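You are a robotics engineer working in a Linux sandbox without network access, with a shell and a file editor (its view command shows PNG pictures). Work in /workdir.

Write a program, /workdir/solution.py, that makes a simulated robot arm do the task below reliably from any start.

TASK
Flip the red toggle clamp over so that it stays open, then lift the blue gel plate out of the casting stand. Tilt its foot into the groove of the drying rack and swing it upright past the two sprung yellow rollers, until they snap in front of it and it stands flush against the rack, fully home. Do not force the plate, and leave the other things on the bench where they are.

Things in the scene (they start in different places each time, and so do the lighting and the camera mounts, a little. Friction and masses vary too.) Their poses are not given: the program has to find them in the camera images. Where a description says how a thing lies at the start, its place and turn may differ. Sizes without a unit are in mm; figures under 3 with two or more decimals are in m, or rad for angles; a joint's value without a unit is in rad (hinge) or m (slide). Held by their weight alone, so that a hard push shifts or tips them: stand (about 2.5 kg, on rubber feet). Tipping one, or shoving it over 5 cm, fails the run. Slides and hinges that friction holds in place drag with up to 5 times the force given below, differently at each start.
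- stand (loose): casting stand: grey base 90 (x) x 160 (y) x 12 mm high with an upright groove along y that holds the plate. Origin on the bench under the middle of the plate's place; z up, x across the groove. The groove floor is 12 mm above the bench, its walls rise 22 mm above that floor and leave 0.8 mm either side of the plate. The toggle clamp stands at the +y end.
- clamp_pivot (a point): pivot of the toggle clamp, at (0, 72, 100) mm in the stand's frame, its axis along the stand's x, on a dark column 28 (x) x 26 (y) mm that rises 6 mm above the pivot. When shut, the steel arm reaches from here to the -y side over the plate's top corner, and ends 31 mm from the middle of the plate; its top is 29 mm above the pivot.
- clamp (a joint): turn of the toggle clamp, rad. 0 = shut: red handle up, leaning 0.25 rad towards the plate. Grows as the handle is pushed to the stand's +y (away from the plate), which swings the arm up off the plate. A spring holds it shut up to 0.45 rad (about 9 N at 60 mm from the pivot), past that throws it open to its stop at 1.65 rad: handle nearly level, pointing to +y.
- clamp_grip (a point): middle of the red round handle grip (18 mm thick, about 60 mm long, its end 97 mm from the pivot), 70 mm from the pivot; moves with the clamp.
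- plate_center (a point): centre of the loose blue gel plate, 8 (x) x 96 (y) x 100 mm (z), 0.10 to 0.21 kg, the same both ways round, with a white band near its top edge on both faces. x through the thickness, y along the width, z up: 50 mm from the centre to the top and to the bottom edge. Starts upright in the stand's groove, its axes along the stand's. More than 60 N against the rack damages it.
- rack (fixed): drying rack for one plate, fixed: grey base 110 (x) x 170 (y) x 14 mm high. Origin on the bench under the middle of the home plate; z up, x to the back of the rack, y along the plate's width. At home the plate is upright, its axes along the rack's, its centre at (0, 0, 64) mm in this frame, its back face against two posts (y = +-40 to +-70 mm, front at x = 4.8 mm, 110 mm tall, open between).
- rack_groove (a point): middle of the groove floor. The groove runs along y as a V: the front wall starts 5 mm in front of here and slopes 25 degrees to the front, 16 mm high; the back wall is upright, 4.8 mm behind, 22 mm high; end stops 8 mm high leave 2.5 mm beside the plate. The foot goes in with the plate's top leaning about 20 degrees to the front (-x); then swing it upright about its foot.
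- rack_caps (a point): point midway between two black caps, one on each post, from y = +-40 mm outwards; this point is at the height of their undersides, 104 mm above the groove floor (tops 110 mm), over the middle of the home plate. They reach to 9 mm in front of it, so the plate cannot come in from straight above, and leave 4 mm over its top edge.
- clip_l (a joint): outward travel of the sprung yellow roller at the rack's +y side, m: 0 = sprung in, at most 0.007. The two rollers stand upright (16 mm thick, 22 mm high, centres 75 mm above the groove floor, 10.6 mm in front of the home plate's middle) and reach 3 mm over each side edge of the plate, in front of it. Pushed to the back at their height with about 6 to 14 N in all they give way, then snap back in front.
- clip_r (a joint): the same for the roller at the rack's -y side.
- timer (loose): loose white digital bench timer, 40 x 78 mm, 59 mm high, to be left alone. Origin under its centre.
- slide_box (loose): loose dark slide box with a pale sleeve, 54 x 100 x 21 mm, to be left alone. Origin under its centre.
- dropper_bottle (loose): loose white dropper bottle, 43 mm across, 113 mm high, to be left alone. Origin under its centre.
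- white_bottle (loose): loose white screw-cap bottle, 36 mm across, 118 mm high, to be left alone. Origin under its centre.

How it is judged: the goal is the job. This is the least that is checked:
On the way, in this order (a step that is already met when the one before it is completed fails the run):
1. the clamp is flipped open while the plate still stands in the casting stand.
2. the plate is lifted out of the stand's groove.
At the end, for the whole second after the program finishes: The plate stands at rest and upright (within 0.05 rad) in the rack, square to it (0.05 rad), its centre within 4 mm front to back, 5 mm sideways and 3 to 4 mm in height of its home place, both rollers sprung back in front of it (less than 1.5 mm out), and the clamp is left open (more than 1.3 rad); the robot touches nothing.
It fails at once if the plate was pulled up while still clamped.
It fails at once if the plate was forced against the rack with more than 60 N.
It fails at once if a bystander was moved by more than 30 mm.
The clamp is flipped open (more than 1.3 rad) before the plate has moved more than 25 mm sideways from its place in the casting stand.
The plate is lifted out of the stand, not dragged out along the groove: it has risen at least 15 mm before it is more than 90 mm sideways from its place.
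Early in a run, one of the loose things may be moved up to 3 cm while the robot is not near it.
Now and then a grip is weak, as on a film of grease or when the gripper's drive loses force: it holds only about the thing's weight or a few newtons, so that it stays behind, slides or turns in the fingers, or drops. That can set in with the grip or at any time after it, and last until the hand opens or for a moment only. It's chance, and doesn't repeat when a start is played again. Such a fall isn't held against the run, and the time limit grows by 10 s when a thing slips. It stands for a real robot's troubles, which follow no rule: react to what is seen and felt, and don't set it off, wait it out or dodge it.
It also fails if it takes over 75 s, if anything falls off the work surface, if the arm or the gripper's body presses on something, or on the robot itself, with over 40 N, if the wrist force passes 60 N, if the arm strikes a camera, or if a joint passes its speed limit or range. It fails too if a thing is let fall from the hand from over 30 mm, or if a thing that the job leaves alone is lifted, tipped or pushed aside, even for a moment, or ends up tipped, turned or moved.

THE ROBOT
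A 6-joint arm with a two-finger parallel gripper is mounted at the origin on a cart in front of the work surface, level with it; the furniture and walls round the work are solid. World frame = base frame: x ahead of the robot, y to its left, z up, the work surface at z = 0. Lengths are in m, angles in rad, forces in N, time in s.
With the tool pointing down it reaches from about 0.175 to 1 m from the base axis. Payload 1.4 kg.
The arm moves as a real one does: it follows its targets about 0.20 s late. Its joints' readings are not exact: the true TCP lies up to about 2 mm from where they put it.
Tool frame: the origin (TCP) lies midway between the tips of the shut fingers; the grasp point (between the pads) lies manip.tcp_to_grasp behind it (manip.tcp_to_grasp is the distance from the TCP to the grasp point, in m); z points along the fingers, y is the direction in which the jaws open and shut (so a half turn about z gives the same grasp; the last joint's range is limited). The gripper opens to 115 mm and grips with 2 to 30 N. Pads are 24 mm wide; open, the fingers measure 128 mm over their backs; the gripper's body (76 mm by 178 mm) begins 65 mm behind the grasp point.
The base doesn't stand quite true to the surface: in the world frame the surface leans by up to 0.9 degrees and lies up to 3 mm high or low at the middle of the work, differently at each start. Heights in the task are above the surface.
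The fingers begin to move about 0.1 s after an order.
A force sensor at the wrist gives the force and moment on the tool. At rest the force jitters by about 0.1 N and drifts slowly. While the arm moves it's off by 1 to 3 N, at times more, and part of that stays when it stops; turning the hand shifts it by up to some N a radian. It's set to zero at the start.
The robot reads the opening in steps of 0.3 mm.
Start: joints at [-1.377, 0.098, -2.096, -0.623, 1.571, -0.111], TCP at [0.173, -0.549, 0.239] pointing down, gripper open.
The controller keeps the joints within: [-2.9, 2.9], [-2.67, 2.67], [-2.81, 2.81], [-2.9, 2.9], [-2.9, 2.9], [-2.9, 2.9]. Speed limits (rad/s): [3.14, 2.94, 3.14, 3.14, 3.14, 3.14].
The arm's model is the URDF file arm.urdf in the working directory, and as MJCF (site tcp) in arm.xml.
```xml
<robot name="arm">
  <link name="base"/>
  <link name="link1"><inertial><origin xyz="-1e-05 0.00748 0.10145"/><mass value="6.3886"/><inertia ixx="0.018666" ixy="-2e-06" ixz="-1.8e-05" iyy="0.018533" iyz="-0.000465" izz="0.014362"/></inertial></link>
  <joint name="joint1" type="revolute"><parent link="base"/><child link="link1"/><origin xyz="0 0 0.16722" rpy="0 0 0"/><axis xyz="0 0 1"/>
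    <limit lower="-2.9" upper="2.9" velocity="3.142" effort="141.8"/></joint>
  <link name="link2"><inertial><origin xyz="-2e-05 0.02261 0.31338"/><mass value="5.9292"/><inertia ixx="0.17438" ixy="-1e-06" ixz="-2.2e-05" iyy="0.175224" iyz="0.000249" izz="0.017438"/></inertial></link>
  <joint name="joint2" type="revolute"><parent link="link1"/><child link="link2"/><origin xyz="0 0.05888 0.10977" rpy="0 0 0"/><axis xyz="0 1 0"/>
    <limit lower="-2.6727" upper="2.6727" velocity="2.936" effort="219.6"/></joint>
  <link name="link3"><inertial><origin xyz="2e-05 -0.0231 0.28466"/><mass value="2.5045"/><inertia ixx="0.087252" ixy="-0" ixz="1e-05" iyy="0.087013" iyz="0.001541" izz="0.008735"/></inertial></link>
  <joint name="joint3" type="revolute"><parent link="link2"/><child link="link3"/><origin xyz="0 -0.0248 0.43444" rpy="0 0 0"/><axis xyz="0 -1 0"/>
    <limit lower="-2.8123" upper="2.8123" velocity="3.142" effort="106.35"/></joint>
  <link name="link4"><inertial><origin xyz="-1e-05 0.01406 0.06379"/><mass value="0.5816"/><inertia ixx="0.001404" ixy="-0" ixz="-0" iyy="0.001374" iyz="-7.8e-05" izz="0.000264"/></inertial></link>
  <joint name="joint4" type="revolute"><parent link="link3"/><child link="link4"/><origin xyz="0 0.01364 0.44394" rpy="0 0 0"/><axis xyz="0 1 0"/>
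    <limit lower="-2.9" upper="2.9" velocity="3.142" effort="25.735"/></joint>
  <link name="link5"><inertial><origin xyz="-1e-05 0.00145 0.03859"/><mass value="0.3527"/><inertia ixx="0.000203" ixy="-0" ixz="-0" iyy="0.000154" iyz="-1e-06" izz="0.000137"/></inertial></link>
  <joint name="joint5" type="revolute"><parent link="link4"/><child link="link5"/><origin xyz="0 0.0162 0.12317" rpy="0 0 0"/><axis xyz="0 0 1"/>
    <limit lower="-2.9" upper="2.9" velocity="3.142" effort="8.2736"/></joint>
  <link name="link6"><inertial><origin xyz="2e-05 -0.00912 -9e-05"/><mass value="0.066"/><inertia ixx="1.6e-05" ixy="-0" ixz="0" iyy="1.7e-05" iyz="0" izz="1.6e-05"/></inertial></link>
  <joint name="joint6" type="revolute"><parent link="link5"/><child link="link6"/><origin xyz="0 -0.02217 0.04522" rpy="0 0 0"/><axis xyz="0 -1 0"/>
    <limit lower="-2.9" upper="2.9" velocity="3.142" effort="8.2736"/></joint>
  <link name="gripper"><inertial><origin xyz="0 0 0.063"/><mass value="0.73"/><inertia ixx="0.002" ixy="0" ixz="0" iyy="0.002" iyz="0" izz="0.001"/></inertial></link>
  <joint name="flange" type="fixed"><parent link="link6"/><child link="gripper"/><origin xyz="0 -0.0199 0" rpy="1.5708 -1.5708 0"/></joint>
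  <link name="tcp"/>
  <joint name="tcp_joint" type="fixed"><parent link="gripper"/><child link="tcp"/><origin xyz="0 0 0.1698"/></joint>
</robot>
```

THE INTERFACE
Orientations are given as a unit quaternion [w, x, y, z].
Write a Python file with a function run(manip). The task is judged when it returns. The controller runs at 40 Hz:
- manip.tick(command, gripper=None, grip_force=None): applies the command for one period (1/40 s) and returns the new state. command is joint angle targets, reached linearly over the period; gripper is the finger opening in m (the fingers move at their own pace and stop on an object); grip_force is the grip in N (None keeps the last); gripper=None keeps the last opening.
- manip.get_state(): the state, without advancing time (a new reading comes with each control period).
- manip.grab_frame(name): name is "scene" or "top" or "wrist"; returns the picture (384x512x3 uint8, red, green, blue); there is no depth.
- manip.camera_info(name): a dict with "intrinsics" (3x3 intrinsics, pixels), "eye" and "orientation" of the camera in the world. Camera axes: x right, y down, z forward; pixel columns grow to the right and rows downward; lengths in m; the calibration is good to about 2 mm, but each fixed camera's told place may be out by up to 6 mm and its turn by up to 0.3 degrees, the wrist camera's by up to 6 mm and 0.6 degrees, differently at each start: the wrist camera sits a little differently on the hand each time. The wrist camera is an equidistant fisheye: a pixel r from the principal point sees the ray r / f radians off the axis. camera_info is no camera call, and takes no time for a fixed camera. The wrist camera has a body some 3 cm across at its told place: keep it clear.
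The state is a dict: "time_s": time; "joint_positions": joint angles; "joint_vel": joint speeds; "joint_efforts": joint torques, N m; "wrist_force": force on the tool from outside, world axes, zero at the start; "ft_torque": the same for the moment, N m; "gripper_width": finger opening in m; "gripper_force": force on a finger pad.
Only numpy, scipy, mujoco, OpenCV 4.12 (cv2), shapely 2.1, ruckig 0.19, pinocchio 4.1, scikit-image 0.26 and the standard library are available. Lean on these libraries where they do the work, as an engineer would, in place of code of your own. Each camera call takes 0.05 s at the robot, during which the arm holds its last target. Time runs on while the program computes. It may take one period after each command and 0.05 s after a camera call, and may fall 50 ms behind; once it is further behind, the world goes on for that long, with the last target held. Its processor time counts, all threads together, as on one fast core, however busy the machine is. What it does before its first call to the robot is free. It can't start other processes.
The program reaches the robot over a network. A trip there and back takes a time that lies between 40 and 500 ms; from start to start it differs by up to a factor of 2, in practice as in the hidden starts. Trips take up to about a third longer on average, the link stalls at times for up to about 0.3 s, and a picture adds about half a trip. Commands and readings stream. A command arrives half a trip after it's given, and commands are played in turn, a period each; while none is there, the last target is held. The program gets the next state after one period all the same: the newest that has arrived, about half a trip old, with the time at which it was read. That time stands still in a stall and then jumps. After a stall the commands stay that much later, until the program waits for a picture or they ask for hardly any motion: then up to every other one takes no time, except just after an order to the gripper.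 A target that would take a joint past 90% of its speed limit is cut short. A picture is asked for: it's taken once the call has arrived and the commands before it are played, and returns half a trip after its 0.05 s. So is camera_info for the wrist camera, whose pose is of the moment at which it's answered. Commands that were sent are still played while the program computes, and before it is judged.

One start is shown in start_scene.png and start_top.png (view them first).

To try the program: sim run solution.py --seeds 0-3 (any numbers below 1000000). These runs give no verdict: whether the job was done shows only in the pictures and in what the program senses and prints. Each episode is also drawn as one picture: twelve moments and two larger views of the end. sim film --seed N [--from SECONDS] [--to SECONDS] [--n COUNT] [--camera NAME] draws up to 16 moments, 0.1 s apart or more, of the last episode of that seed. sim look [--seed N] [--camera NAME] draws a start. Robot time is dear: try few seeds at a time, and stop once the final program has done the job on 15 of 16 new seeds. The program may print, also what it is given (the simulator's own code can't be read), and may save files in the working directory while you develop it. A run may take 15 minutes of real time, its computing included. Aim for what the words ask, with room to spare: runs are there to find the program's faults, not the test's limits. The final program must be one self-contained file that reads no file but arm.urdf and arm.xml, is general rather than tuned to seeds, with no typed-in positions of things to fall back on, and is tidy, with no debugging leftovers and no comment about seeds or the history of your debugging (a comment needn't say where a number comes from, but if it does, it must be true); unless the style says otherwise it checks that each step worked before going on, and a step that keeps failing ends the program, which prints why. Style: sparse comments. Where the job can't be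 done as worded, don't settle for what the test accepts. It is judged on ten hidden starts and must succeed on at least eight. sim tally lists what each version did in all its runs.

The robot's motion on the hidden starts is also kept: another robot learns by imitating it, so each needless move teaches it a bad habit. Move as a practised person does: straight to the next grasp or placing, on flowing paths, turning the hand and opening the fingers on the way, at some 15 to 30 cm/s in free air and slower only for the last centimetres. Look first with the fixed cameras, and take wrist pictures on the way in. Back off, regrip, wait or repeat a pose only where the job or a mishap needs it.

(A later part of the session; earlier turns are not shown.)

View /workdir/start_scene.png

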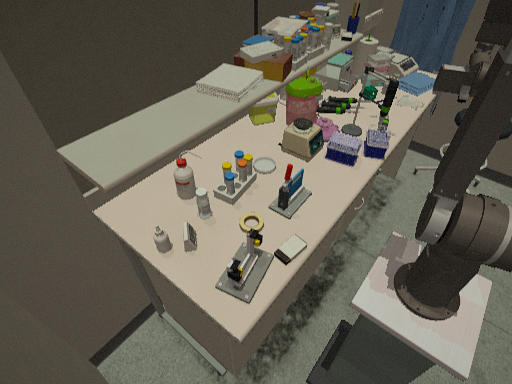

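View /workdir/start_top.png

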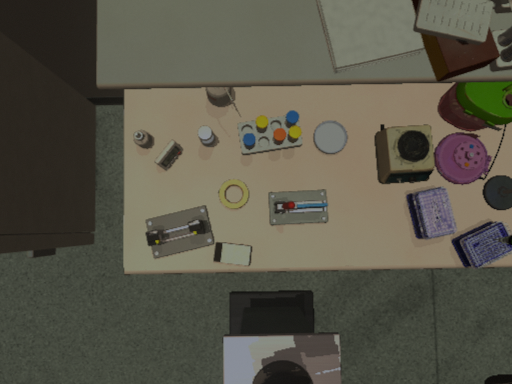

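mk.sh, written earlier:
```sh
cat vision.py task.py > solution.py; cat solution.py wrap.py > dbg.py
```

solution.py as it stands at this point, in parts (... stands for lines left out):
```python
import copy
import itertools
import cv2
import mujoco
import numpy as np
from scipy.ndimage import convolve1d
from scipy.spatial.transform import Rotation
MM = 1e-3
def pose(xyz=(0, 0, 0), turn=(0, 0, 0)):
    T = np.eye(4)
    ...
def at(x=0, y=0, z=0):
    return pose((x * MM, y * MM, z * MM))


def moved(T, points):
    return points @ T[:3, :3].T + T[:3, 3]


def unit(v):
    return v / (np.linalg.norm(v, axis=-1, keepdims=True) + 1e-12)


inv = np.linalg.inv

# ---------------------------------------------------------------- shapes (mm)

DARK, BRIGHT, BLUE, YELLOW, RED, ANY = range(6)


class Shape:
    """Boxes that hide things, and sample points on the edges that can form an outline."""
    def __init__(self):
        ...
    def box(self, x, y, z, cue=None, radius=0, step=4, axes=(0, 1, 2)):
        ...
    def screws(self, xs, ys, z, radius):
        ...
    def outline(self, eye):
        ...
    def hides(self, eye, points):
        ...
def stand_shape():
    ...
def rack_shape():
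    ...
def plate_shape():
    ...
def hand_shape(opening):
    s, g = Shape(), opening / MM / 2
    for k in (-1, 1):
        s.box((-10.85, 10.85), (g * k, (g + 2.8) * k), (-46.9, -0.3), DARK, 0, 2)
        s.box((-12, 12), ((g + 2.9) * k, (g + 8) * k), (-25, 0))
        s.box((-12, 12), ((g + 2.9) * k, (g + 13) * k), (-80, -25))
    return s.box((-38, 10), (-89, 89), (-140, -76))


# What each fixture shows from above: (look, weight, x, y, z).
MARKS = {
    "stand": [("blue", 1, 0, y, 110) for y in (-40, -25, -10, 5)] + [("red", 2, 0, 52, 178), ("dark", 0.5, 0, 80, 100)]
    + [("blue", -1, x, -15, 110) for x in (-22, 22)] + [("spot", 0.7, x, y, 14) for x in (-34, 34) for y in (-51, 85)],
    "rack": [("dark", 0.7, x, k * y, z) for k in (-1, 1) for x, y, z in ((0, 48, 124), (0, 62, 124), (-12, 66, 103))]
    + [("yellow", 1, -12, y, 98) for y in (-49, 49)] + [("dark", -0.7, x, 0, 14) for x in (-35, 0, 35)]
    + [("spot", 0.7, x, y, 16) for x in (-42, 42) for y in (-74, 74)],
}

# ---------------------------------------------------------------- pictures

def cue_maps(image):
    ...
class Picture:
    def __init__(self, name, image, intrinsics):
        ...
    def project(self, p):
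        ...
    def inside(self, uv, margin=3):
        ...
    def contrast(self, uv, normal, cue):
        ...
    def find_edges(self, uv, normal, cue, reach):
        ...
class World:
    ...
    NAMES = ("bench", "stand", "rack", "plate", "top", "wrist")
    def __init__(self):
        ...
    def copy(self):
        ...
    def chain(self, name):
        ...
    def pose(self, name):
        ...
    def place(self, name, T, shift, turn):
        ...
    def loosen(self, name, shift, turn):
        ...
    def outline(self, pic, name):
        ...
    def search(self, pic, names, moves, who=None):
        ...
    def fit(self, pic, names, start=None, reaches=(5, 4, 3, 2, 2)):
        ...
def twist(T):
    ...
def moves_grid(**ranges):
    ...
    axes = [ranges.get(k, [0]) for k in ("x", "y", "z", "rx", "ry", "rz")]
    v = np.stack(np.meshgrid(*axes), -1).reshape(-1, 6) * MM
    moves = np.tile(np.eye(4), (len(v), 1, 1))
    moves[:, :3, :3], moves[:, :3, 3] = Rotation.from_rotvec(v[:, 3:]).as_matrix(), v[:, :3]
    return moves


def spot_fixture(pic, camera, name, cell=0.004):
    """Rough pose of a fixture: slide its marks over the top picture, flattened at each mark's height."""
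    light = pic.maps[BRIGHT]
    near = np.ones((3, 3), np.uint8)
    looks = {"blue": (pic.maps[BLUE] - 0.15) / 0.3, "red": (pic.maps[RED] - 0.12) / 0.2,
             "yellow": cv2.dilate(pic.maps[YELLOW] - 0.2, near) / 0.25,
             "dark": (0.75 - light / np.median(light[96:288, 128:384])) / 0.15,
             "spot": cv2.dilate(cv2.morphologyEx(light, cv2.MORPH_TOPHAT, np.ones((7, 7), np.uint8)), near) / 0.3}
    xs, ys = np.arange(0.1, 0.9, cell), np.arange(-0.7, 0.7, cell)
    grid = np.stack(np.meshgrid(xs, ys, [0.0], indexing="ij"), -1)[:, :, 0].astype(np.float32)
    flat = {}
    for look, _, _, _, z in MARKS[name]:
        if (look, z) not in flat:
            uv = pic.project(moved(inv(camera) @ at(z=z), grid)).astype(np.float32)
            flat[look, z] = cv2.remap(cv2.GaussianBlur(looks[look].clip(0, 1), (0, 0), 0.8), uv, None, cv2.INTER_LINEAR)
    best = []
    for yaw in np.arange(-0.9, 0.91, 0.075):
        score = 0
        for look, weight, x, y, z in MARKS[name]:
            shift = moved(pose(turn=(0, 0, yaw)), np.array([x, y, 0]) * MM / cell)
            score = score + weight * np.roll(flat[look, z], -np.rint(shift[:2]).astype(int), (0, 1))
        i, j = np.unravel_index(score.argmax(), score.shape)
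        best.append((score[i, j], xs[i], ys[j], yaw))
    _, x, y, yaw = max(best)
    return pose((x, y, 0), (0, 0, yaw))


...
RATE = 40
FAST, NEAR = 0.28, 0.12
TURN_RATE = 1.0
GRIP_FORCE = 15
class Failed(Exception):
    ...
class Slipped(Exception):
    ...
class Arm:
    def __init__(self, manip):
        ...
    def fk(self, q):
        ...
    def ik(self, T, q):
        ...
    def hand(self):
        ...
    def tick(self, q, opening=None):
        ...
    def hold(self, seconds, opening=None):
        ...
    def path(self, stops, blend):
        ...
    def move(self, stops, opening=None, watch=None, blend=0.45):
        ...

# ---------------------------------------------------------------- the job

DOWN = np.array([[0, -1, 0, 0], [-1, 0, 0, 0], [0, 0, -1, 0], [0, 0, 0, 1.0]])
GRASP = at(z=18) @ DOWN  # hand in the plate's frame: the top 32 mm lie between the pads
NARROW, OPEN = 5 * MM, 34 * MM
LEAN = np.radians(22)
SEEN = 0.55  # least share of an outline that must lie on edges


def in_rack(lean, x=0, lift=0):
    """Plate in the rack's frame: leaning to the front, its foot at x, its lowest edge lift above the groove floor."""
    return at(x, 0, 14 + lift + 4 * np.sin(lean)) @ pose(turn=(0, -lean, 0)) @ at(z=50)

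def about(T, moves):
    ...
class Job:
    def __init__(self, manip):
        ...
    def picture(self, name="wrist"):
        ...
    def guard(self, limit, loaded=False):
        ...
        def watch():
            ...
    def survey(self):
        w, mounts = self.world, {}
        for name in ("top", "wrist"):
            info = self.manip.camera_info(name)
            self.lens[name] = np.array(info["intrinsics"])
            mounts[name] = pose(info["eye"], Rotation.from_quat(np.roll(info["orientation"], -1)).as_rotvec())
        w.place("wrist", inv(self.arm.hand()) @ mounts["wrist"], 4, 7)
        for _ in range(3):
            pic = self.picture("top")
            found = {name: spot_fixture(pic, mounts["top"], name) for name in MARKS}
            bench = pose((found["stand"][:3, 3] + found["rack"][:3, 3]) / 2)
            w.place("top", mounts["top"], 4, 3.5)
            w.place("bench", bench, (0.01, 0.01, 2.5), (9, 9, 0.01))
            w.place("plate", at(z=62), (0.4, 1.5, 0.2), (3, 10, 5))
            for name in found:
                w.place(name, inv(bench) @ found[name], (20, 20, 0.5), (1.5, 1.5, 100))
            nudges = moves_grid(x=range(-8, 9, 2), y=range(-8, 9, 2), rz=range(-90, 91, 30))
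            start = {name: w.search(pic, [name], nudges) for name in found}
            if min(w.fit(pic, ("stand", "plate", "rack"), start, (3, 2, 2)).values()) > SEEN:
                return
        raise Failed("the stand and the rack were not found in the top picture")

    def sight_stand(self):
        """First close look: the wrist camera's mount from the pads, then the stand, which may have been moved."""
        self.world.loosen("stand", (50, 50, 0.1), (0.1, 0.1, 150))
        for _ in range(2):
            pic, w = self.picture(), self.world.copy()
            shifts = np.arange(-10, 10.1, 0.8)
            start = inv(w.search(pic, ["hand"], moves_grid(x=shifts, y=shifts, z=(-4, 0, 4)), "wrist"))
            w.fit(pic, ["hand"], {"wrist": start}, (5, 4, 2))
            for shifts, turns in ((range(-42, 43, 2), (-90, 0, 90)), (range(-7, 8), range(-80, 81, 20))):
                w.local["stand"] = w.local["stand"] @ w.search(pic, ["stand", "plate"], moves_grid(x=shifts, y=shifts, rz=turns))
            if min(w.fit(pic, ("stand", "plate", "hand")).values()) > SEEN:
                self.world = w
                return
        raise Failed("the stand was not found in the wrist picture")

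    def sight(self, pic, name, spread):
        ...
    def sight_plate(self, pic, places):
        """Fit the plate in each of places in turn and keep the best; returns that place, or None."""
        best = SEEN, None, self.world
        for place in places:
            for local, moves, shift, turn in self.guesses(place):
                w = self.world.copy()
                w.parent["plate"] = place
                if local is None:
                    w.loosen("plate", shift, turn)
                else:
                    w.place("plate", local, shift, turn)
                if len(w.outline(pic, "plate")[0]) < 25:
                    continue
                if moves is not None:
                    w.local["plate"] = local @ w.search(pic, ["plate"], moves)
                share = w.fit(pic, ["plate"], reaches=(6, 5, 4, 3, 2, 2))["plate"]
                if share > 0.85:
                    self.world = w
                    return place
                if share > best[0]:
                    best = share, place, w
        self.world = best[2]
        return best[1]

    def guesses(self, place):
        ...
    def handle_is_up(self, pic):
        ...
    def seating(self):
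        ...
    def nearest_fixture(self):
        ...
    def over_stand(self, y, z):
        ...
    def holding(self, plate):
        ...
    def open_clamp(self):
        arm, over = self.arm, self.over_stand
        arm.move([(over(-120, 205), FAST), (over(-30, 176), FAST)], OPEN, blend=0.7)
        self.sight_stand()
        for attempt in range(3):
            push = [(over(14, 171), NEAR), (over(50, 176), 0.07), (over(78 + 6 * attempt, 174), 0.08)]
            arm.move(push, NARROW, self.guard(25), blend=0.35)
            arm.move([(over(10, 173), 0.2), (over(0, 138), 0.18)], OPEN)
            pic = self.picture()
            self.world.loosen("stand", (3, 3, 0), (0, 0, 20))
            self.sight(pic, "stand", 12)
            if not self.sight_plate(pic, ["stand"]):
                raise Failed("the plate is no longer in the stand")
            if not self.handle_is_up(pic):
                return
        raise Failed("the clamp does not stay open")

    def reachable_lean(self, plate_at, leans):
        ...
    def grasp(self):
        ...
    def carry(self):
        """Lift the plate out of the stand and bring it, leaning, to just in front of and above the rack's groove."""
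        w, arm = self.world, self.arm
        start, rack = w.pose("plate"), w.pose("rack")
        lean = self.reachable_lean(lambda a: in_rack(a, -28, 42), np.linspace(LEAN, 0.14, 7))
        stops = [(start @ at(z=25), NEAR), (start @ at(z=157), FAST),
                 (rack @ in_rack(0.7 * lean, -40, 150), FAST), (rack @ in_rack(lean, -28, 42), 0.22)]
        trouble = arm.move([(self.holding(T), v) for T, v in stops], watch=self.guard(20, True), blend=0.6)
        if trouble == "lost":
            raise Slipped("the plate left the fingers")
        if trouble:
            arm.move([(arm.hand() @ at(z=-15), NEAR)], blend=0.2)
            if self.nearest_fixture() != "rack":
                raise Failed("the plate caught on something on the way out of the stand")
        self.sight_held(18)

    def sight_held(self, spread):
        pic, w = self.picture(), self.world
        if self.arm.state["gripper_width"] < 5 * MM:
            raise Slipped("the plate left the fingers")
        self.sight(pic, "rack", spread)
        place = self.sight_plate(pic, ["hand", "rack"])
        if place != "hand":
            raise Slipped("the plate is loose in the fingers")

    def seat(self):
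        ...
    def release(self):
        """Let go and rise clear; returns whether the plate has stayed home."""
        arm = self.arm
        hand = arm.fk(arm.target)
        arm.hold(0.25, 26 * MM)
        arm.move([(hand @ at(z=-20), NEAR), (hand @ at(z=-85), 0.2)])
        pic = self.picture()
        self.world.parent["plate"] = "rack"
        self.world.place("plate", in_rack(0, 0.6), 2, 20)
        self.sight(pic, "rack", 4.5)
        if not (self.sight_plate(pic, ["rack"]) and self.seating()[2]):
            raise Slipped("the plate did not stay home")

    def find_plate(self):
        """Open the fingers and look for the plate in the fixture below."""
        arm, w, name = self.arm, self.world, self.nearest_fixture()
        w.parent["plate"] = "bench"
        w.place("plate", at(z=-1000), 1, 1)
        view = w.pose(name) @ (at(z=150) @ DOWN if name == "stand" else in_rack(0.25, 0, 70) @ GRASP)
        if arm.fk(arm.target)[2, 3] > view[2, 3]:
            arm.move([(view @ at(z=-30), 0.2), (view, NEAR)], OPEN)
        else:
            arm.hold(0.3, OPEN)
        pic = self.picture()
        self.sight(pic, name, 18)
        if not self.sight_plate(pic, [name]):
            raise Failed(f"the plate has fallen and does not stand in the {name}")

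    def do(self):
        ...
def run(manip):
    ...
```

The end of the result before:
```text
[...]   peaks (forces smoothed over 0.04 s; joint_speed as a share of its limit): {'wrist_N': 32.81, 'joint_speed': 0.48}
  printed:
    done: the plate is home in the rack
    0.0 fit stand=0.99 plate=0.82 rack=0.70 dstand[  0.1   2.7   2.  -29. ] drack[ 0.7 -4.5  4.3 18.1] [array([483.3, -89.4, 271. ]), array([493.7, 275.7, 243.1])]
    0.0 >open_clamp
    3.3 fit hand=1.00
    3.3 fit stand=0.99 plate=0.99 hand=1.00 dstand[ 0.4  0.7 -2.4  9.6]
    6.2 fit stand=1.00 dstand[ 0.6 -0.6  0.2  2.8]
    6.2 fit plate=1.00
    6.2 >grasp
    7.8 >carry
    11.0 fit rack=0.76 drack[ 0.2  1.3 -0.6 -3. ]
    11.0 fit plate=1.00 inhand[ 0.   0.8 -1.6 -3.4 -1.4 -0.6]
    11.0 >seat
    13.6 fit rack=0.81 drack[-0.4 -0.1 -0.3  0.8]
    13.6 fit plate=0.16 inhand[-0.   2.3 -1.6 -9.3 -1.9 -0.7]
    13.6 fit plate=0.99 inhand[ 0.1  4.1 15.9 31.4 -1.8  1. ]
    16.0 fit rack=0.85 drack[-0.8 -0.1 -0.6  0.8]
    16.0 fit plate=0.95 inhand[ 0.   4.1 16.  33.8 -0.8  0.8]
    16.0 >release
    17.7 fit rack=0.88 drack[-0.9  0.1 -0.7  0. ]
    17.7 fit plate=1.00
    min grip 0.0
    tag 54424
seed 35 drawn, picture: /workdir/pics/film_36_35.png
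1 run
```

```bash
cd /workdir; python - <<'E'
s=open('task.py').read()
def rep(a,b,n=1):
    global s
    assert s.count(a)==n,a
    s=s.replace(a,b)
rep('''            if min(w.fit(pic, ("stand", "plate", "rack"), start, (3, 2, 2)).values()) > SEEN:
''','''            share = w.fit(pic, ("stand", "plate", "rack"), start, (3, 2, 2))
            if min(share["stand"], share["rack"]) > SEEN:
''')
rep("SEEN = 0.55","SEEN = 0.5")
rep("best = SEEN, None, self.world","best = 0.65, None, self.world")
rep(", -28, 42)",", -32, 42)",2); rep("-40, 150)","-50, 150)"); rep("self.sight_held(18)","self.sight_held(20)")
rep('''                w.local["stand"] = w.local["stand"] @ w.search(pic, ["stand", "plate"], moves_grid(x=shifts, y=shifts, rz=turns))
''','''                moves = moves_grid(x=shifts, y=shifts, rz=turns)
                w.local["stand"] = w.local["stand"] @ w.search(pic, ["stand", "plate"], moves)
''')
rep('''                yield inv(GRASP) @ about(at(z=35), pose(turn=(turn, 0, 0))), about(at(z=35), slides), \\
                    (0.15, 5, 8), (60, 3, 3)
''','''                turned = inv(GRASP) @ about(at(z=35), pose(turn=(turn, 0, 0)))
                yield turned, about(at(z=35), slides), (0.15, 5, 8), (60, 3, 3)
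''')
rep('"""Let go and rise clear; returns whether the plate has stayed home."""','"""Let go, rise clear and check that the plate has stayed home."""')
rep('''        pic, w = self.picture(), self.world
        if self.arm''','''        pic = self.picture()
        if self.arm''')
rep('''        place = self.sight_plate(pic, ["hand", "rack"])
        if place != "hand":''','''        if self.sight_plate(pic, ["hand", "rack"]) != "hand":''')
rep('''        w.parent["plate"] = "bench"
        w.place("plate", at(z=-1000), 1, 1)
''','''        w.parent["plate"] = "bench"
        w.place("plate", at(z=-1000), 1, 1)  # out of the way, so that it hides nothing
''')
open('task.py','w').write(s)
s=open('vision.py').read()
s='"""Open the toggle clamp, lift the gel plate out of the casting stand and clip it into the drying rack."""\n'+s
rep("MM = 1e-3\n","MM = 1e-3\ninv = np.linalg.inv\n"); rep("inv = np.linalg.inv\n\n# ---","# ---")
tw=s[s.index("def twist"):s.index("def spot_fixture")]; s=s.replace(tw,""); rep("def unit(v)",tw+"def unit(v)")
rep('''for x in (-42, 42) for y in (-74, 74)],
}

''','''for x in (-42, 42) for y in (-74, 74)],
}


''')
open('vision.py','w').write(s)
E
sh mk.sh; python t3.py | tail -4; awk 'length>120' solution.py; cat solution.py
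```

```text
0.41 -2.76/1.6/1.7 -2.65/2.2/1.3 -2.79/1.8/1.5 -2.79/2.5/1.4 -2.79/1.9/1.5 -2.79/2.5/1.4 -2.78/2.2/1.7 -2.79/1.4/1.6 -2.60/2.6/1.3 -2.64/1.9/1.4
0.42 -2.74/1.6/1.7 -2.63/2.2/1.3 -2.79/1.8/1.6 -2.79/2.5/1.6 -2.79/1.9/1.7 -2.79/2.5/1.5 -2.76/2.2/1.7 -2.79/1.4/1.7 -2.60/2.6/1.3 -2.62/1.9/1.4
0.43 -2.72/1.6/1.6 -2.62/2.2/1.3 -2.78/1.8/1.7 -2.79/2.5/1.6 -2.79/1.9/1.7 -2.79/2.5/1.6 -2.74/2.2/1.6 -2.79/1.4/1.8 -2.60/2.6/1.3 -2.60/1.9/1.4
0.56 -2.55/1.6/1.1 -2.62/2.2/1.1 -2.58/1.8/1.2 -2.67/2.5/1.1 -2.61/1.9/1.2 -2.68/2.5/1.2 -2.52/2.1/1.1 -2.50/1.4/1.2 -2.60/2.4/1.2 -2.60/1.9/1.1
        merit = (mid >= left) * (mid > right) * (mid > faintest) * np.sqrt(mid.clip(0, 0.2)) * np.exp(-(steps / reach) ** 2)
"""Open the toggle clamp, lift the gel plate out of the casting stand and clip it into the drying rack."""
import copy
import itertools

import cv2
import mujoco
import numpy as np
from scipy.ndimage import convolve1d
from scipy.spatial.transform import Rotation

MM = 1e-3
inv = np.linalg.inv


def pose(xyz=(0, 0, 0), turn=(0, 0, 0)):
    T = np.eye(4)
    T[:3, :3] = cv2.Rodrigues(np.array(turn, float))[0]
    T[:3, 3] = xyz
    return T


def at(x=0, y=0, z=0):
    return pose((x * MM, y * MM, z * MM))


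def moved(T, points):
    return points @ T[:3, :3].T + T[:3, 3]


def twist(T):
    return np.r_[T[:3, 3], Rotation.from_matrix(T[:3, :3]).as_rotvec()]


def moves_grid(**ranges):
    """Every combination of shifts (x, y, z in mm) and turns (rx, ry, rz in mrad)."""
    axes = [ranges.get(k, [0]) for k in ("x", "y", "z", "rx", "ry", "rz")]
    v = np.stack(np.meshgrid(*axes), -1).reshape(-1, 6) * MM
    moves = np.tile(np.eye(4), (len(v), 1, 1))
    moves[:, :3, :3], moves[:, :3, 3] = Rotation.from_rotvec(v[:, 3:]).as_matrix(), v[:, :3]
    return moves


def unit(v):
    return v / (np.linalg.norm(v, axis=-1, keepdims=True) + 1e-12)


# ---------------------------------------------------------------- shapes (mm)

DARK, BRIGHT, BLUE, YELLOW, RED, ANY = range(6)


class Shape:
    """Boxes that hide things, and sample points on the edges that can form an outline."""

    def __init__(self):
        self.boxes, self.rows = [], []

    def box(self, x, y, z, cue=None, radius=0, step=4, axes=(0, 1, 2)):
        span = np.sort([x, y, z]).astype(float)
        self.boxes.append((span + np.array([1, -1]) * 0.3 * radius) * MM)
        if cue is None:
            return self
        core, eye = span + (radius, -radius), np.eye(3)
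        for a, i, j in itertools.product(axes, (0, 1), (0, 1)):
            b, c = (a + 1) % 3, (a + 2) % 3
            lo, hi = (core if len(axes) > 1 else span)[a]
            count = max(1, round((hi - lo) / np.broadcast_to(step, 3)[a]))
            for s in lo + (np.arange(count) + 0.5) * (hi - lo) / count:
                p = s * eye[a] + core[b, i] * eye[b] + core[c, j] * eye[c]
                self.rows.append(np.r_[p * MM, eye[a], (2 * i - 1) * eye[b], (2 * j - 1) * eye[c], radius * MM, cue])
        return self

    def screws(self, xs, ys, z, radius):
        for x, y, a in itertools.product(xs, ys, np.arange(12) * np.pi / 6):
            out = np.array([np.cos(a), np.sin(a), 0])
            p = (x, y, z) + radius * out
            self.rows.append(np.r_[p * MM, -out[1], out[0], 0, out + (0, 0, 99), out - (0, 0, 99), 0, BRIGHT])
        return self

    def outline(self, eye):
        """Points, tangents, outward normals and cues of the outline seen from eye."""
        rows = np.array(self.rows)
        p, t, n1, n2 = (rows[:, k:k + 3] for k in (0, 3, 6, 9))
        view = p - eye
        out = unit(np.cross(t, view))
        out *= np.sign((out * (n1 + n2)).sum(1))[:, None]
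        keep = (view * n1).sum(1) * (view * n2).sum(1) < 0
        return (p + rows[:, 12:13] * out)[keep], t[keep], out[keep], rows[keep, 13].astype(int)

    def hides(self, eye, points):
        cuts = (np.array(self.boxes) - eye[:, None]) / ((points - eye)[:, None, :, None] + 1e-12)
        near, far = cuts.min(3).max(2), cuts.max(3).min(2)
        return ((near < far) & (near < 1) & (far > 0)).any(1)


def stand_shape():
    s = Shape().box((-45, 45), (-63, 97), (0, 12), ANY, 3, 5).screws((-34, 34), (-51, 85), 13.8, 4.6)
    s.box((-15, -4.8), (-50, 58), (12, 34)).box((4.8, 15), (-50, 58), (12, 34))
    return s.box((-15, 15), (59, 85), (12, 106)).box((-10, 10), (31, 85), (112, 130))


def rack_shape():
    s = Shape().box((-55, 55), (-85, 85), (0, 14), ANY, 3.3, 5).screws((-42, 42), (-74, 74), 16.4, 5.7)
    s.box((4.8, 13), (-70, 70), (14, 36)).box((-17, -8), (-56, 56), (14, 30))
    for k in (-1, 1):
        s.box((4.8, 16.8), (40 * k, 70 * k), (14, 118))
        s.box((-9, 16.8), (40 * k, 70 * k), (118, 124), DARK, 2.7, 3)
        s.box((-18.5, 4.8), (54.2 * k, 73.9 * k), (101.4, 103.4), DARK, 0.5, 3)
        s.box((-18.5, 4.8), (54.2 * k, 73.9 * k), (74.6, 76.6), DARK, 0.5, 3)
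        s.box((-18.5, 4.8), (63 * k, 72.8 * k), (74.6, 103.4), DARK, 0.5, 3, axes=(2,))
        s.box((-18.6, -2.6), (45 * k, 61 * k), (78, 100), YELLOW, 7.99, 3, axes=(2,))
    return s


def plate_shape():
    return Shape().box((-4, 4), (-48, 48), (-50, 50), BLUE, 2, (0.4, 2, 2))


def hand_shape(opening):
    s, g = Shape(), opening / MM / 2
    for k in (-1, 1):
        s.box((-10.85, 10.85), (g * k, (g + 2.8) * k), (-46.9, -0.3), DARK, 0, 2)
        s.box((-12, 12), ((g + 2.9) * k, (g + 8) * k), (-25, 0))
        s.box((-12, 12), ((g + 2.9) * k, (g + 13) * k), (-80, -25))
    return s.box((-38, 10), (-89, 89), (-140, -76))


# What each fixture shows from above: (look, weight, x, y, z).
MARKS = {
    "stand": [("blue", 1, 0, y, 110) for y in (-40, -25, -10, 5)] + [("red", 2, 0, 52, 178), ("dark", 0.5, 0, 80, 100)]
    + [("blue", -1, x, -15, 110) for x in (-22, 22)] + [("spot", 0.7, x, y, 14) for x in (-34, 34) for y in (-51, 85)],
    "rack": [("dark", 0.7, x, k * y, z) for k in (-1, 1) for x, y, z in ((0, 48, 124), (0, 62, 124), (-12, 66, 103))]
    + [("yellow", 1, -12, y, 98) for y in (-49, 49)] + [("dark", -0.7, x, 0, 14) for x in (-35, 0, 35)]
    + [("spot", 0.7, x, y, 16) for x in (-42, 42) for y in (-74, 74)],
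}


# ---------------------------------------------------------------- pictures


def cue_maps(image):
    r, g, b = cv2.split(cv2.GaussianBlur(image.astype(np.float32), (0, 0), 0.6))
    total = r + g + b + 30
    light = np.sqrt(total + 60) / 7.5
    return np.stack([-light, light, 2 * (b - r) / total, 2 * (np.minimum(r, g) - b) / total,
                     (r - np.maximum(g, b)) / total, light])


class Picture:
    def __init__(self, name, image, intrinsics):
        self.name, self.image, self.maps = name, image, cue_maps(image)
        self.f, self.centre = float(intrinsics[0, 0]), intrinsics[:2, 2].astype(np.float32)
        self.slope = np.stack([np.stack([cv2.Sobel(m, cv2.CV_32F, dx, 1 - dx, scale=1 / 8) for m in self.maps])
                               for dx in (1, 0)])

    def project(self, p):
        if self.name != "wrist":
            return self.centre + self.f * p[..., :2] / p[..., 2:]
        r = np.hypot(p[..., :1], p[..., 1:2]) + 1e-12
        return self.centre + self.f * np.arctan2(r, p[..., 2:]) / r * p[..., :2]

    def inside(self, uv, margin=3):
        return ((uv > margin) & (uv < np.array(self.image.shape[1::-1]) - 1 - margin)).all(-1)

    def contrast(self, uv, normal, cue):
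        """How fast each cue falls off along the outward normal, at whole pixels."""
        h, w = self.image.shape[:2]
        u, v = np.clip(np.rint(uv[..., 0]), 0, w - 1).astype(int), np.clip(np.rint(uv[..., 1]), 0, h - 1).astype(int)
        fall = -(self.slope[0][cue, v, u] * normal[:, 0] + self.slope[1][cue, v, u] * normal[:, 1])
        return np.where(cue == ANY, np.abs(fall), fall) * self.inside(uv)

    def find_edges(self, uv, normal, cue, reach):
        """Offset in pixels to the likeliest edge along each normal, and whether there is one."""
        steps = np.arange(-reach - 1, reach + 1.1, 0.5)
        grid = (uv[:, None] + steps[:, None] * normal[:, None]).astype(np.float32)
        profile = np.zeros(grid.shape[:2])
        for c in np.unique(cue):
            profile[cue == c] = cv2.remap(self.maps[c], grid[cue == c], None, cv2.INTER_LINEAR,
                                          borderMode=cv2.BORDER_REPLICATE)
        fall = profile[:, :-2] - profile[:, 2:]
        fall = np.where(cue[:, None] == ANY, np.abs(fall), fall)
        left, mid, right, steps = fall[:, :-2], fall[:, 1:-1], fall[:, 2:], steps[2:-2]
        faintest = np.where(cue[:, None] == BLUE, 0.08, 0.035)
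        merit = (mid >= left) * (mid > right) * (mid > faintest) * np.sqrt(mid.clip(0, 0.2)) * np.exp(-(steps / reach) ** 2)
        best = np.arange(len(uv)), merit.argmax(1)
        bend = np.minimum((left - 2 * mid + right)[best], -1e-9)
        return steps[best[1]] + (0.25 * (left - right)[best] / bend).clip(-0.25, 0.25), merit[best] > 0


class World:
    """Poses of the things and camera mounts, with their joint uncertainty, fitted to outlines in pictures."""

    NAMES = ("bench", "stand", "rack", "plate", "top", "wrist")

    def __init__(self):
        self.parent = {"bench": None, "top": None, "hand": None, "wrist": "hand",
                       "stand": "bench", "rack": "bench", "plate": "stand"}
        self.local = {name: np.eye(4) for name in self.parent}
        self.shape = {"stand": stand_shape(), "rack": rack_shape(), "plate": plate_shape()}
        self.index = {name: slice(6 * k, 6 * k + 6) for k, name in enumerate(self.NAMES)}
        self.cov = np.eye(6 * len(self.NAMES))

    def copy(self):
        other = copy.copy(self)
        other.parent, other.local, other.cov = dict(self.parent), dict(self.local), self.cov.copy()
        return other

    def chain(self, name):
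        return [name] + self.chain(self.parent[name]) if name else []

    def pose(self, name):
        return self.pose(self.parent[name]) @ self.local[name] if name else np.eye(4)

    def place(self, name, T, shift, turn):
        k = self.index[name]
        self.local[name] = T
        self.cov[k], self.cov[:, k] = 0, 0
        self.loosen(name, shift, turn)

    def loosen(self, name, shift, turn):
        """Add uncertainty along (mm) and about (mrad) the thing's own axes."""
        k = self.index[name]
        self.cov[k, k] += np.diag(np.r_[np.broadcast_to(shift, 3), np.broadcast_to(turn, 3)] * MM) ** 2

    def outline(self, pic, name):
        """The unhidden outline: points (camera frame), pixels, pixel normals, outward normals and cues."""
        camera = self.pose(pic.name)
        T = inv(camera) @ self.pose(name)
        p, t, out, cue = self.shape[name].outline(inv(T)[:3, 3])
        p, t, out = moved(T, p), t @ T[:3, :3].T, out @ T[:3, :3].T
        uv = pic.project(p)
        keep = pic.inside(uv)
        for other, shape in self.shape.items():
            back = inv(self.pose(other)) @ camera
            margin = 0.3 * MM if other == name else 0
            keep &= ~shape.hides(back[:3, 3], moved(back, p * 0.96 + margin * out))
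        normal = unit(pic.project(p + 1e-4 * t) - uv)[:, ::-1] * (1, -1)
        normal *= np.sign((normal * (pic.project(p + 1e-4 * out) - uv)).sum(1))[:, None]
        return p[keep], uv[keep], normal[keep], out[keep], cue[keep]

    def search(self, pic, names, moves, who=None):
        """The move of who (by default the first of names) that lays the outlines best on the picture's edges."""
        p, _, normal, _, cue = (np.concatenate(part) for part in zip(*(self.outline(pic, n) for n in names)))
        few = slice(None, None, 1 + len(p) // 140)
        T = inv(self.pose(pic.name)) @ self.pose(who or names[0])
        seen = (T @ moves @ inv(T)).astype(np.float32)
        p = p[few].astype(np.float32) @ seen[:, :3, :3].transpose(0, 2, 1) + seen[:, None, :3, 3]
        score = np.sqrt(pic.contrast(pic.project(p), normal[few], cue[few]).clip(0, 0.12)).sum(1)
        return moves[score.argmax()]

    def fit(self, pic, names, start=None, reaches=(5, 4, 3, 2, 2)):
        """Iterated Kalman update; returns the share of each outline that lies on an edge."""
        prior, info = dict(self.local), inv(self.cov)
        for name, move in (start or {}).items():
            self.local[name] = self.local[name] @ move
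        for reach in reaches:
            rows, gaps, share = [], [], {}
            for name in names:
                p, uv, normal, out, cue = self.outline(pic, name)
                share[name] = 0.0
                if len(p) < 10:
                    continue
                gap, found = pic.find_edges(uv, normal, cue, reach)
                share[name] = np.mean(found & (np.abs(gap) < 1))
                gain = ((pic.project(p + 1e-4 * out) - uv) * normal).sum(1, keepdims=True) * 1e4 * out
                J = np.zeros((len(p), len(info)))
                for sign, links in ((1, self.chain(name)), (-1, self.chain(pic.name))):
                    for link in set(links) & set(self.index):
                        T = inv(self.pose(link)) @ self.pose(pic.name)
                        g = gain @ T[:3, :3].T
                        J[:, self.index[link]] += sign * np.c_[g, np.cross(moved(T, p), g)]
                rows.append(J[found])
                gaps.append(gap[found])
            if not rows:
                return share
            J, gap = np.vstack(rows), np.concatenate(gaps)
            away = np.concatenate([twist(inv(prior[n]) @ self.local[n]) for n in self.NAMES])
            step = np.zeros(len(info))
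            for _ in range(4):
                weight = 1 / (1 + ((gap - J @ step) / (reach / 4)) ** 2)
                total = info + (J.T * weight) @ J
                step = np.linalg.solve(total, (J.T * weight) @ gap - info @ away)
            for name, k in self.index.items():
                self.local[name] = self.local[name] @ pose(step[k][:3], step[k][3:])
        self.cov = inv(total)
        return share


def spot_fixture(pic, camera, name, cell=0.004):
    """Rough pose of a fixture: slide its marks over the top picture, flattened at each mark's height."""
    light = pic.maps[BRIGHT]
    near = np.ones((3, 3), np.uint8)
    looks = {"blue": (pic.maps[BLUE] - 0.15) / 0.3, "red": (pic.maps[RED] - 0.12) / 0.2,
             "yellow": cv2.dilate(pic.maps[YELLOW] - 0.2, near) / 0.25,
             "dark": (0.75 - light / np.median(light[96:288, 128:384])) / 0.15,
             "spot": cv2.dilate(cv2.morphologyEx(light, cv2.MORPH_TOPHAT, np.ones((7, 7), np.uint8)), near) / 0.3}
    xs, ys = np.arange(0.1, 0.9, cell), np.arange(-0.7, 0.7, cell)
    grid = np.stack(np.meshgrid(xs, ys, [0.0], indexing="ij"), -1)[:, :, 0].astype(np.float32)
    flat = {}
    for look, _, _, _, z in MARKS[name]:
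        if (look, z) not in flat:
            uv = pic.project(moved(inv(camera) @ at(z=z), grid)).astype(np.float32)
            flat[look, z] = cv2.remap(cv2.GaussianBlur(looks[look].clip(0, 1), (0, 0), 0.8), uv, None, cv2.INTER_LINEAR)
    best = []
    for yaw in np.arange(-0.9, 0.91, 0.075):
< truncated lines 311-409 >
...-------------------------------------------- the job

DOWN = np.array([[0, -1, 0, 0], [-1, 0, 0, 0], [0, 0, -1, 0], [0, 0, 0, 1.0]])
GRASP = at(z=18) @ DOWN  # hand in the plate's frame: the top 32 mm lie between the pads
NARROW, OPEN = 5 * MM, 34 * MM
LEAN = np.radians(22)
SEEN = 0.5  # least share of an outline that must lie on edges


def in_rack(lean, x=0, lift=0):
    """Plate in the rack's frame: leaning to the front, its foot at x, its lowest edge lift above the groove floor."""
    return at(x, 0, 14 + lift + 4 * np.sin(lean)) @ pose(turn=(0, -lean, 0)) @ at(z=50)


def about(T, moves):
    return T @ moves @ inv(T)


class Job:
    def __init__(self, manip):
        self.manip, self.arm, self.world, self.lens = manip, Arm(manip), World(), {}

    # ---- looking and feeling

    def picture(self, name="wrist"):
        if name == "wrist":
            self.arm.hold(0.2)
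        image = self.manip.grab_frame(name)
        self.arm.state = self.manip.get_state()
        self.world.local["hand"] = self.arm.hand()
        self.world.shape["hand"] = hand_shape(self.arm.state["gripper_width"])
        return Picture(name, image, self.lens[name])

    def guard(self, limit, loaded=False):
        """A watch for a change in the wrist force beyond limit and, if loaded, for the fingers closing on nothing."""
        rest = np.array(self.arm.state["wrist_force"])

        def watch():
            if loaded and self.arm.state["gripper_width"] < 5 * MM:
                return "lost"
            return "blocked" if np.linalg.norm(self.arm.state["wrist_force"] - rest) > limit else None
        return watch

    def survey(self):
        w, mounts = self.world, {}
        for name in ("top", "wrist"):
            info = self.manip.camera_info(name)
            self.lens[name] = np.array(info["intrinsics"])
            mounts[name] = pose(info["eye"], Rotation.from_quat(np.roll(info["orientation"], -1)).as_rotvec())
        w.place("wrist", inv(self.arm.hand()) @ mounts["wrist"], 4, 7)
        for _ in range(3):
            pic = self.picture("top")
            found = {name: spot_fixture(pic, mounts["top"], name) for name in MARKS}
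            bench = pose((found["stand"][:3, 3] + found["rack"][:3, 3]) / 2)
            w.place("top", mounts["top"], 4, 3.5)
            w.place("bench", bench, (0.01, 0.01, 2.5), (9, 9, 0.01))
            w.place("plate", at(z=62), (0.4, 1.5, 0.2), (3, 10, 5))
            for name in found:
                w.place(name, inv(bench) @ found[name], (20, 20, 0.5), (1.5, 1.5, 100))
            nudges = moves_grid(x=range(-8, 9, 2), y=range(-8, 9, 2), rz=range(-90, 91, 30))
            start = {name: w.search(pic, [name], nudges) for name in found}
            share = w.fit(pic, ("stand", "plate", "rack"), start, (3, 2, 2))
            if min(share["stand"], share["rack"]) > SEEN:
                return
        raise Failed("the stand and the rack were not found in the top picture")

    def sight_stand(self):
        """First close look: the wrist camera's mount from the pads, then the stand, which may have been moved."""
        self.world.loosen("stand", (50, 50, 0.1), (0.1, 0.1, 150))
        for _ in range(2):
            pic, w = self.picture(), self.world.copy()
            shifts = np.arange(-10, 10.1, 0.8)
            start = inv(w.search(pic, ["hand"], moves_grid(x=shifts, y=shifts, z=(-4, 0, 4)), "wrist"))
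            w.fit(pic, ["hand"], {"wrist": start}, (5, 4, 2))
            for shifts, turns in ((range(-42, 43, 2), (-90, 0, 90)), (range(-7, 8), range(-80, 81, 20))):
                moves = moves_grid(x=shifts, y=shifts, rz=turns)
                w.local["stand"] = w.local["stand"] @ w.search(pic, ["stand", "plate"], moves)
            if min(w.fit(pic, ("stand", "plate", "hand")).values()) > SEEN:
                self.world = w
                return
        raise Failed("the stand was not found in the wrist picture")

    def sight(self, pic, name, spread):
        """Refit a fixture that lies within spread mm of where it is thought to be."""
        w = self.world
        w.loosen(name, (1, 1, 0.6), (1.5, 1.5, 3))
        shifts = np.linspace(-spread, spread, 2 * round(spread / 1.5) + 1)
        start = w.search(pic, [name], moves_grid(x=shifts, y=shifts, z=(-3, 0, 3), rz=(-30, 0, 30)))
        if w.fit(pic, [name], {name: start})[name] < SEEN:
            raise Failed(f"the {name} was not found in the wrist picture")

    def sight_plate(self, pic, places):
        """Fit the plate in each of places in turn and keep the best; returns that place, or None."""
        best = 0.65, None, self.world
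        for place in places:
            for local, moves, shift, turn in self.guesses(place):
                w = self.world.copy()
                w.parent["plate"] = place
                if local is None:
                    w.loosen("plate", shift, turn)
                else:
                    w.place("plate", local, shift, turn)
                if len(w.outline(pic, "plate")[0]) < 25:
                    continue
                if moves is not None:
                    w.local["plate"] = local @ w.search(pic, ["plate"], moves)
                share = w.fit(pic, ["plate"], reaches=(6, 5, 4, 3, 2, 2))["plate"]
                if share > 0.85:
                    self.world = w
                    return place
                if share > best[0]:
                    best = share, place, w
        self.world = best[2]
        return best[1]

    def guesses(self, place):
        """Ways in which the plate may sit in a place: pose, moves to search from it, and uncertainty after that."""
        if place == "hand":
            yield None, None, (0.1, 1, 1.5), (10, 2, 1.5)
            slides = moves_grid(y=np.arange(-9, 9.1, 1.5), z=range(-30, 9, 2), rx=range(-120, 121, 30))
            for turn in (0, -0.26, 0.26, -0.52, 0.52):
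                turned = inv(GRASP) @ about(at(z=35), pose(turn=(turn, 0, 0)))
                yield turned, about(at(z=35), slides), (0.15, 5, 8), (60, 3, 3)
        elif place == "stand":
            yield at(z=62), None, (0.5, 1.5, 0.3), (3, 15, 6)
            moves = moves_grid(y=range(-14, 15, 2), z=range(0, 25, 3), rx=range(-160, 161, 40), ry=range(-75, 76, 25))
            yield at(z=62), about(at(z=-50), moves), (1, 3, 3), (40, 20, 10)
        else:
            yield in_rack(0, 0.6), None, (1.5, 1.5, 1), (8, 20, 8)
            moves = moves_grid(x=(-1.5, 0, 1.5), y=range(-4, 5, 2), ry=range(-96, 97, 8))
            for lean in (0.57, 0.4, 0.23, 0.06):
                yield in_rack(lean), about(at(z=-50), moves), (1.5, 2, 0.6), (10, 20, 10)
            moves = moves_grid(y=range(-10, 11, 2), rx=range(-90, 91, 45), ry=range(-150, 151, 10))
            yield in_rack(0.5, 0, 4), about(at(z=-50), moves), (2, 3, 3), (40, 30, 20)

    def handle_is_up(self, pic):
        """Whether the red grip shows at any turn from which the spring would shut the clamp."""
        T = inv(self.world.pose("wrist")) @ self.world.pose("stand") @ at(0, 72, 100)
        grip = np.outer(np.arange(45, 90, 3) * MM, (0, 0, 1))
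        for lean in np.arange(-0.25, 0.3, 0.1):
            uv = pic.project(moved(T @ pose(turn=(-lean, 0, 0)), grip))
            u, v = np.rint(uv[pic.inside(uv)]).astype(int).T
            if len(u) > 3 and np.mean(pic.maps[RED][v, u] > 0.3) > 0.7:
                return True
        return False

    def seating(self):
        """The plate's lean in the rack, whether its foot is down in the groove, and whether it is home."""
        T = inv(self.world.pose("rack")) @ self.world.pose("plate")
        foot, waist = moved(T, np.array([[0, 0, -50], [0, 0, 25]]) * MM) / MM
        roll, pitch, yaw = twist(T)[3:]
        down = abs(foot[0]) < 5 and abs(foot[1]) < 4 and foot[2] < 19.5 and abs(roll) < 0.06
        return -pitch, down, down and foot[2] < 17 and waist[0] > -1.5 and max(abs(pitch), abs(yaw)) < 0.035

    def nearest_fixture(self):
        return min(MARKS, key=lambda name: np.linalg.norm((inv(self.world.pose(name)) @ self.arm.hand())[:2, 3]))

    # ---- steps

    def over_stand(self, y, z):
        return self.world.pose("stand") @ at(0, y, z) @ DOWN

    def holding(self, plate):
        """Hand pose that brings the held plate to a pose."""
        return plate @ inv(self.world.local["plate"])

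    def open_clamp(self):
        arm, over = self.arm, self.over_stand
        arm.move([(over(-120, 205), FAST), (over(-30, 176), FAST)], OPEN, blend=0.7)
        self.sight_stand()
        for attempt in range(3):
            push = [(over(14, 171), NEAR), (over(50, 176), 0.07), (over(78 + 6 * attempt, 174), 0.08)]
            arm.move(push, NARROW, self.guard(25), blend=0.35)
            arm.move([(over(10, 173), 0.2), (over(0, 138), 0.18)], OPEN)
            pic = self.picture()
            self.world.loosen("stand", (3, 3, 0), (0, 0, 20))
            self.sight(pic, "stand", 12)
            if not self.sight_plate(pic, ["stand"]):
                raise Failed("the plate is no longer in the stand")
            if not self.handle_is_up(pic):
                return
        raise Failed("the clamp does not stay open")

    def reachable_lean(self, plate_at, leans):
        """The first of leans at which the arm can hold the plate at plate_at(lean) in the rack's frame."""
        for lean in leans:
            hand = self.holding(self.world.pose("rack") @ plate_at(lean))
            if self.arm.ik(at(x=-3) @ hand, self.arm.target) is not None:
                break
        return lean

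    def grasp(self):
        w, arm = self.world, self.arm
        plate, in_stand = w.pose("plate"), w.parent["plate"] == "stand"
        grip = plate @ GRASP
        stops = [(grip @ at(z=-38), NEAR)] if (inv(grip) @ arm.hand())[2, 3] < -38 * MM else []
        if arm.move(stops + [(grip, 0.1)], OPEN, self.guard(14), blend=0.35):
            arm.move([(arm.hand() @ at(z=-20), NEAR)])
            raise Slipped("the fingers met something on the way to the plate")
        arm.hold(0.1, 0)
        for _ in range(RATE):
            arm.hold(1 / RATE)
            if 6 * MM < arm.state["gripper_width"] < 9.5 * MM and arm.state["gripper_force"] > GRIP_FORCE / 2:
                break
        else:
            raise Slipped("the fingers have no firm hold on the plate")
        arm.hold(0.075)
        w.local["hand"], w.parent["plate"] = grip, "hand"
        short = (inv(grip) @ arm.hand())[2, 3] / MM
        w.place("plate", inv(GRASP) @ at(z=short), (0.05, 4, 8) if in_stand else (0.05, 1, 1.5), (25, 1.5, 1.5))

    def carry(self):
        """Lift the plate out of the stand and bring it, leaning, to just in front of and above the rack's groove."""
        w, arm = self.world, self.arm
        start, rack = w.pose("plate"), w.pose("rack")
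        lean = self.reachable_lean(lambda a: in_rack(a, -32, 42), np.linspace(LEAN, 0.14, 7))
        stops = [(start @ at(z=25), NEAR), (start @ at(z=157), FAST),
                 (rack @ in_rack(0.7 * lean, -50, 150), FAST), (rack @ in_rack(lean, -32, 42), 0.22)]
        trouble = arm.move([(self.holding(T), v) for T, v in stops], watch=self.guard(20, True), blend=0.6)
        if trouble == "lost":
            raise Slipped("the plate left the fingers")
        if trouble:
            arm.move([(arm.hand() @ at(z=-15), NEAR)], blend=0.2)
            if self.nearest_fixture() != "rack":
                raise Failed("the plate caught on something on the way out of the stand")
        self.sight_held(20)

    def sight_held(self, spread):
        pic = self.picture()
        if self.arm.state["gripper_width"] < 5 * MM:
            raise Slipped("the plate left the fingers")
        self.sight(pic, "rack", spread)
        if self.sight_plate(pic, ["hand", "rack"]) != "hand":
            raise Slipped("the plate is loose in the fingers")

    def seat(self):
        """Slide the foot into the groove and swing the plate upright past the rollers."""
        arm = self.arm
        for _ in range(3):
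            rack, stops = self.world.pose("rack"), []
            lean, down, _ = self.seating()
            if not down:
                lean = self.reachable_lean(lambda a: in_rack(a, -1, 1.3) @ at(z=28), np.linspace(LEAN, 0.28, 5))
                seated = in_rack(lean, -1, 1.3)
                stops = [(seated @ at(z=28), 0.08), (seated @ at(z=12), 0.06), (seated, 0.03)]
            for a in np.linspace(lean, 0, 11):
                stops.append((in_rack(a, 0.4 - 1.4 * min(a / LEAN, 1), 1.3), 0.04 if a > 0.06 else 0.015))
            trouble = arm.move([(self.holding(rack @ T), v) for T, v in stops], watch=self.guard(26, True), blend=0.25)
            if trouble == "blocked":
                arm.move([(arm.hand() @ at(z=-2), NEAR)], blend=0.15)
            self.sight_held(4.5)
            _, down, home = self.seating()
            if home:
                return
            if down:
                raise Slipped("the plate did not follow the swing")
        raise Failed("the plate does not go into the rack")

    def release(self):
        """Let go, rise clear and check that the plate has stayed home."""
        arm = self.arm
        hand = arm.fk(arm.target)
        arm.hold(0.25, 26 * MM)
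        arm.move([(hand @ at(z=-20), NEAR), (hand @ at(z=-85), 0.2)])
        pic = self.picture()
        self.world.parent["plate"] = "rack"
        self.world.place("plate", in_rack(0, 0.6), 2, 20)
        self.sight(pic, "rack", 4.5)
        if not (self.sight_plate(pic, ["rack"]) and self.seating()[2]):
            raise Slipped("the plate did not stay home")

    def find_plate(self):
        """Open the fingers and look for the plate in the fixture below."""
        arm, w, name = self.arm, self.world, self.nearest_fixture()
        w.parent["plate"] = "bench"
        w.place("plate", at(z=-1000), 1, 1)  # out of the way, so that it hides nothing
        view = w.pose(name) @ (at(z=150) @ DOWN if name == "stand" else in_rack(0.25, 0, 70) @ GRASP)
        if arm.fk(arm.target)[2, 3] > view[2, 3]:
            arm.move([(view @ at(z=-30), 0.2), (view, NEAR)], OPEN)
        else:
            arm.hold(0.3, OPEN)
        pic = self.picture()
        self.sight(pic, name, 18)
        if not self.sight_plate(pic, [name]):
            raise Failed(f"the plate has fallen and does not stand in the {name}")

    def do(self):
        self.survey()
        self.open_clamp()
        for _ in range(5):
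            try:
                in_stand = self.world.parent["plate"] == "stand"
                self.grasp()
                if in_stand:
                    self.carry()
                self.seat()
                self.release()
                return
            except Slipped as why:
                print(why)
                self.find_plate()
        raise Failed("the plate keeps slipping")


def run(manip):
    try:
        Job(manip).do()
        print("done: the plate is home in the rack")
    except Failed as why:
        print("stopped:", why)
```

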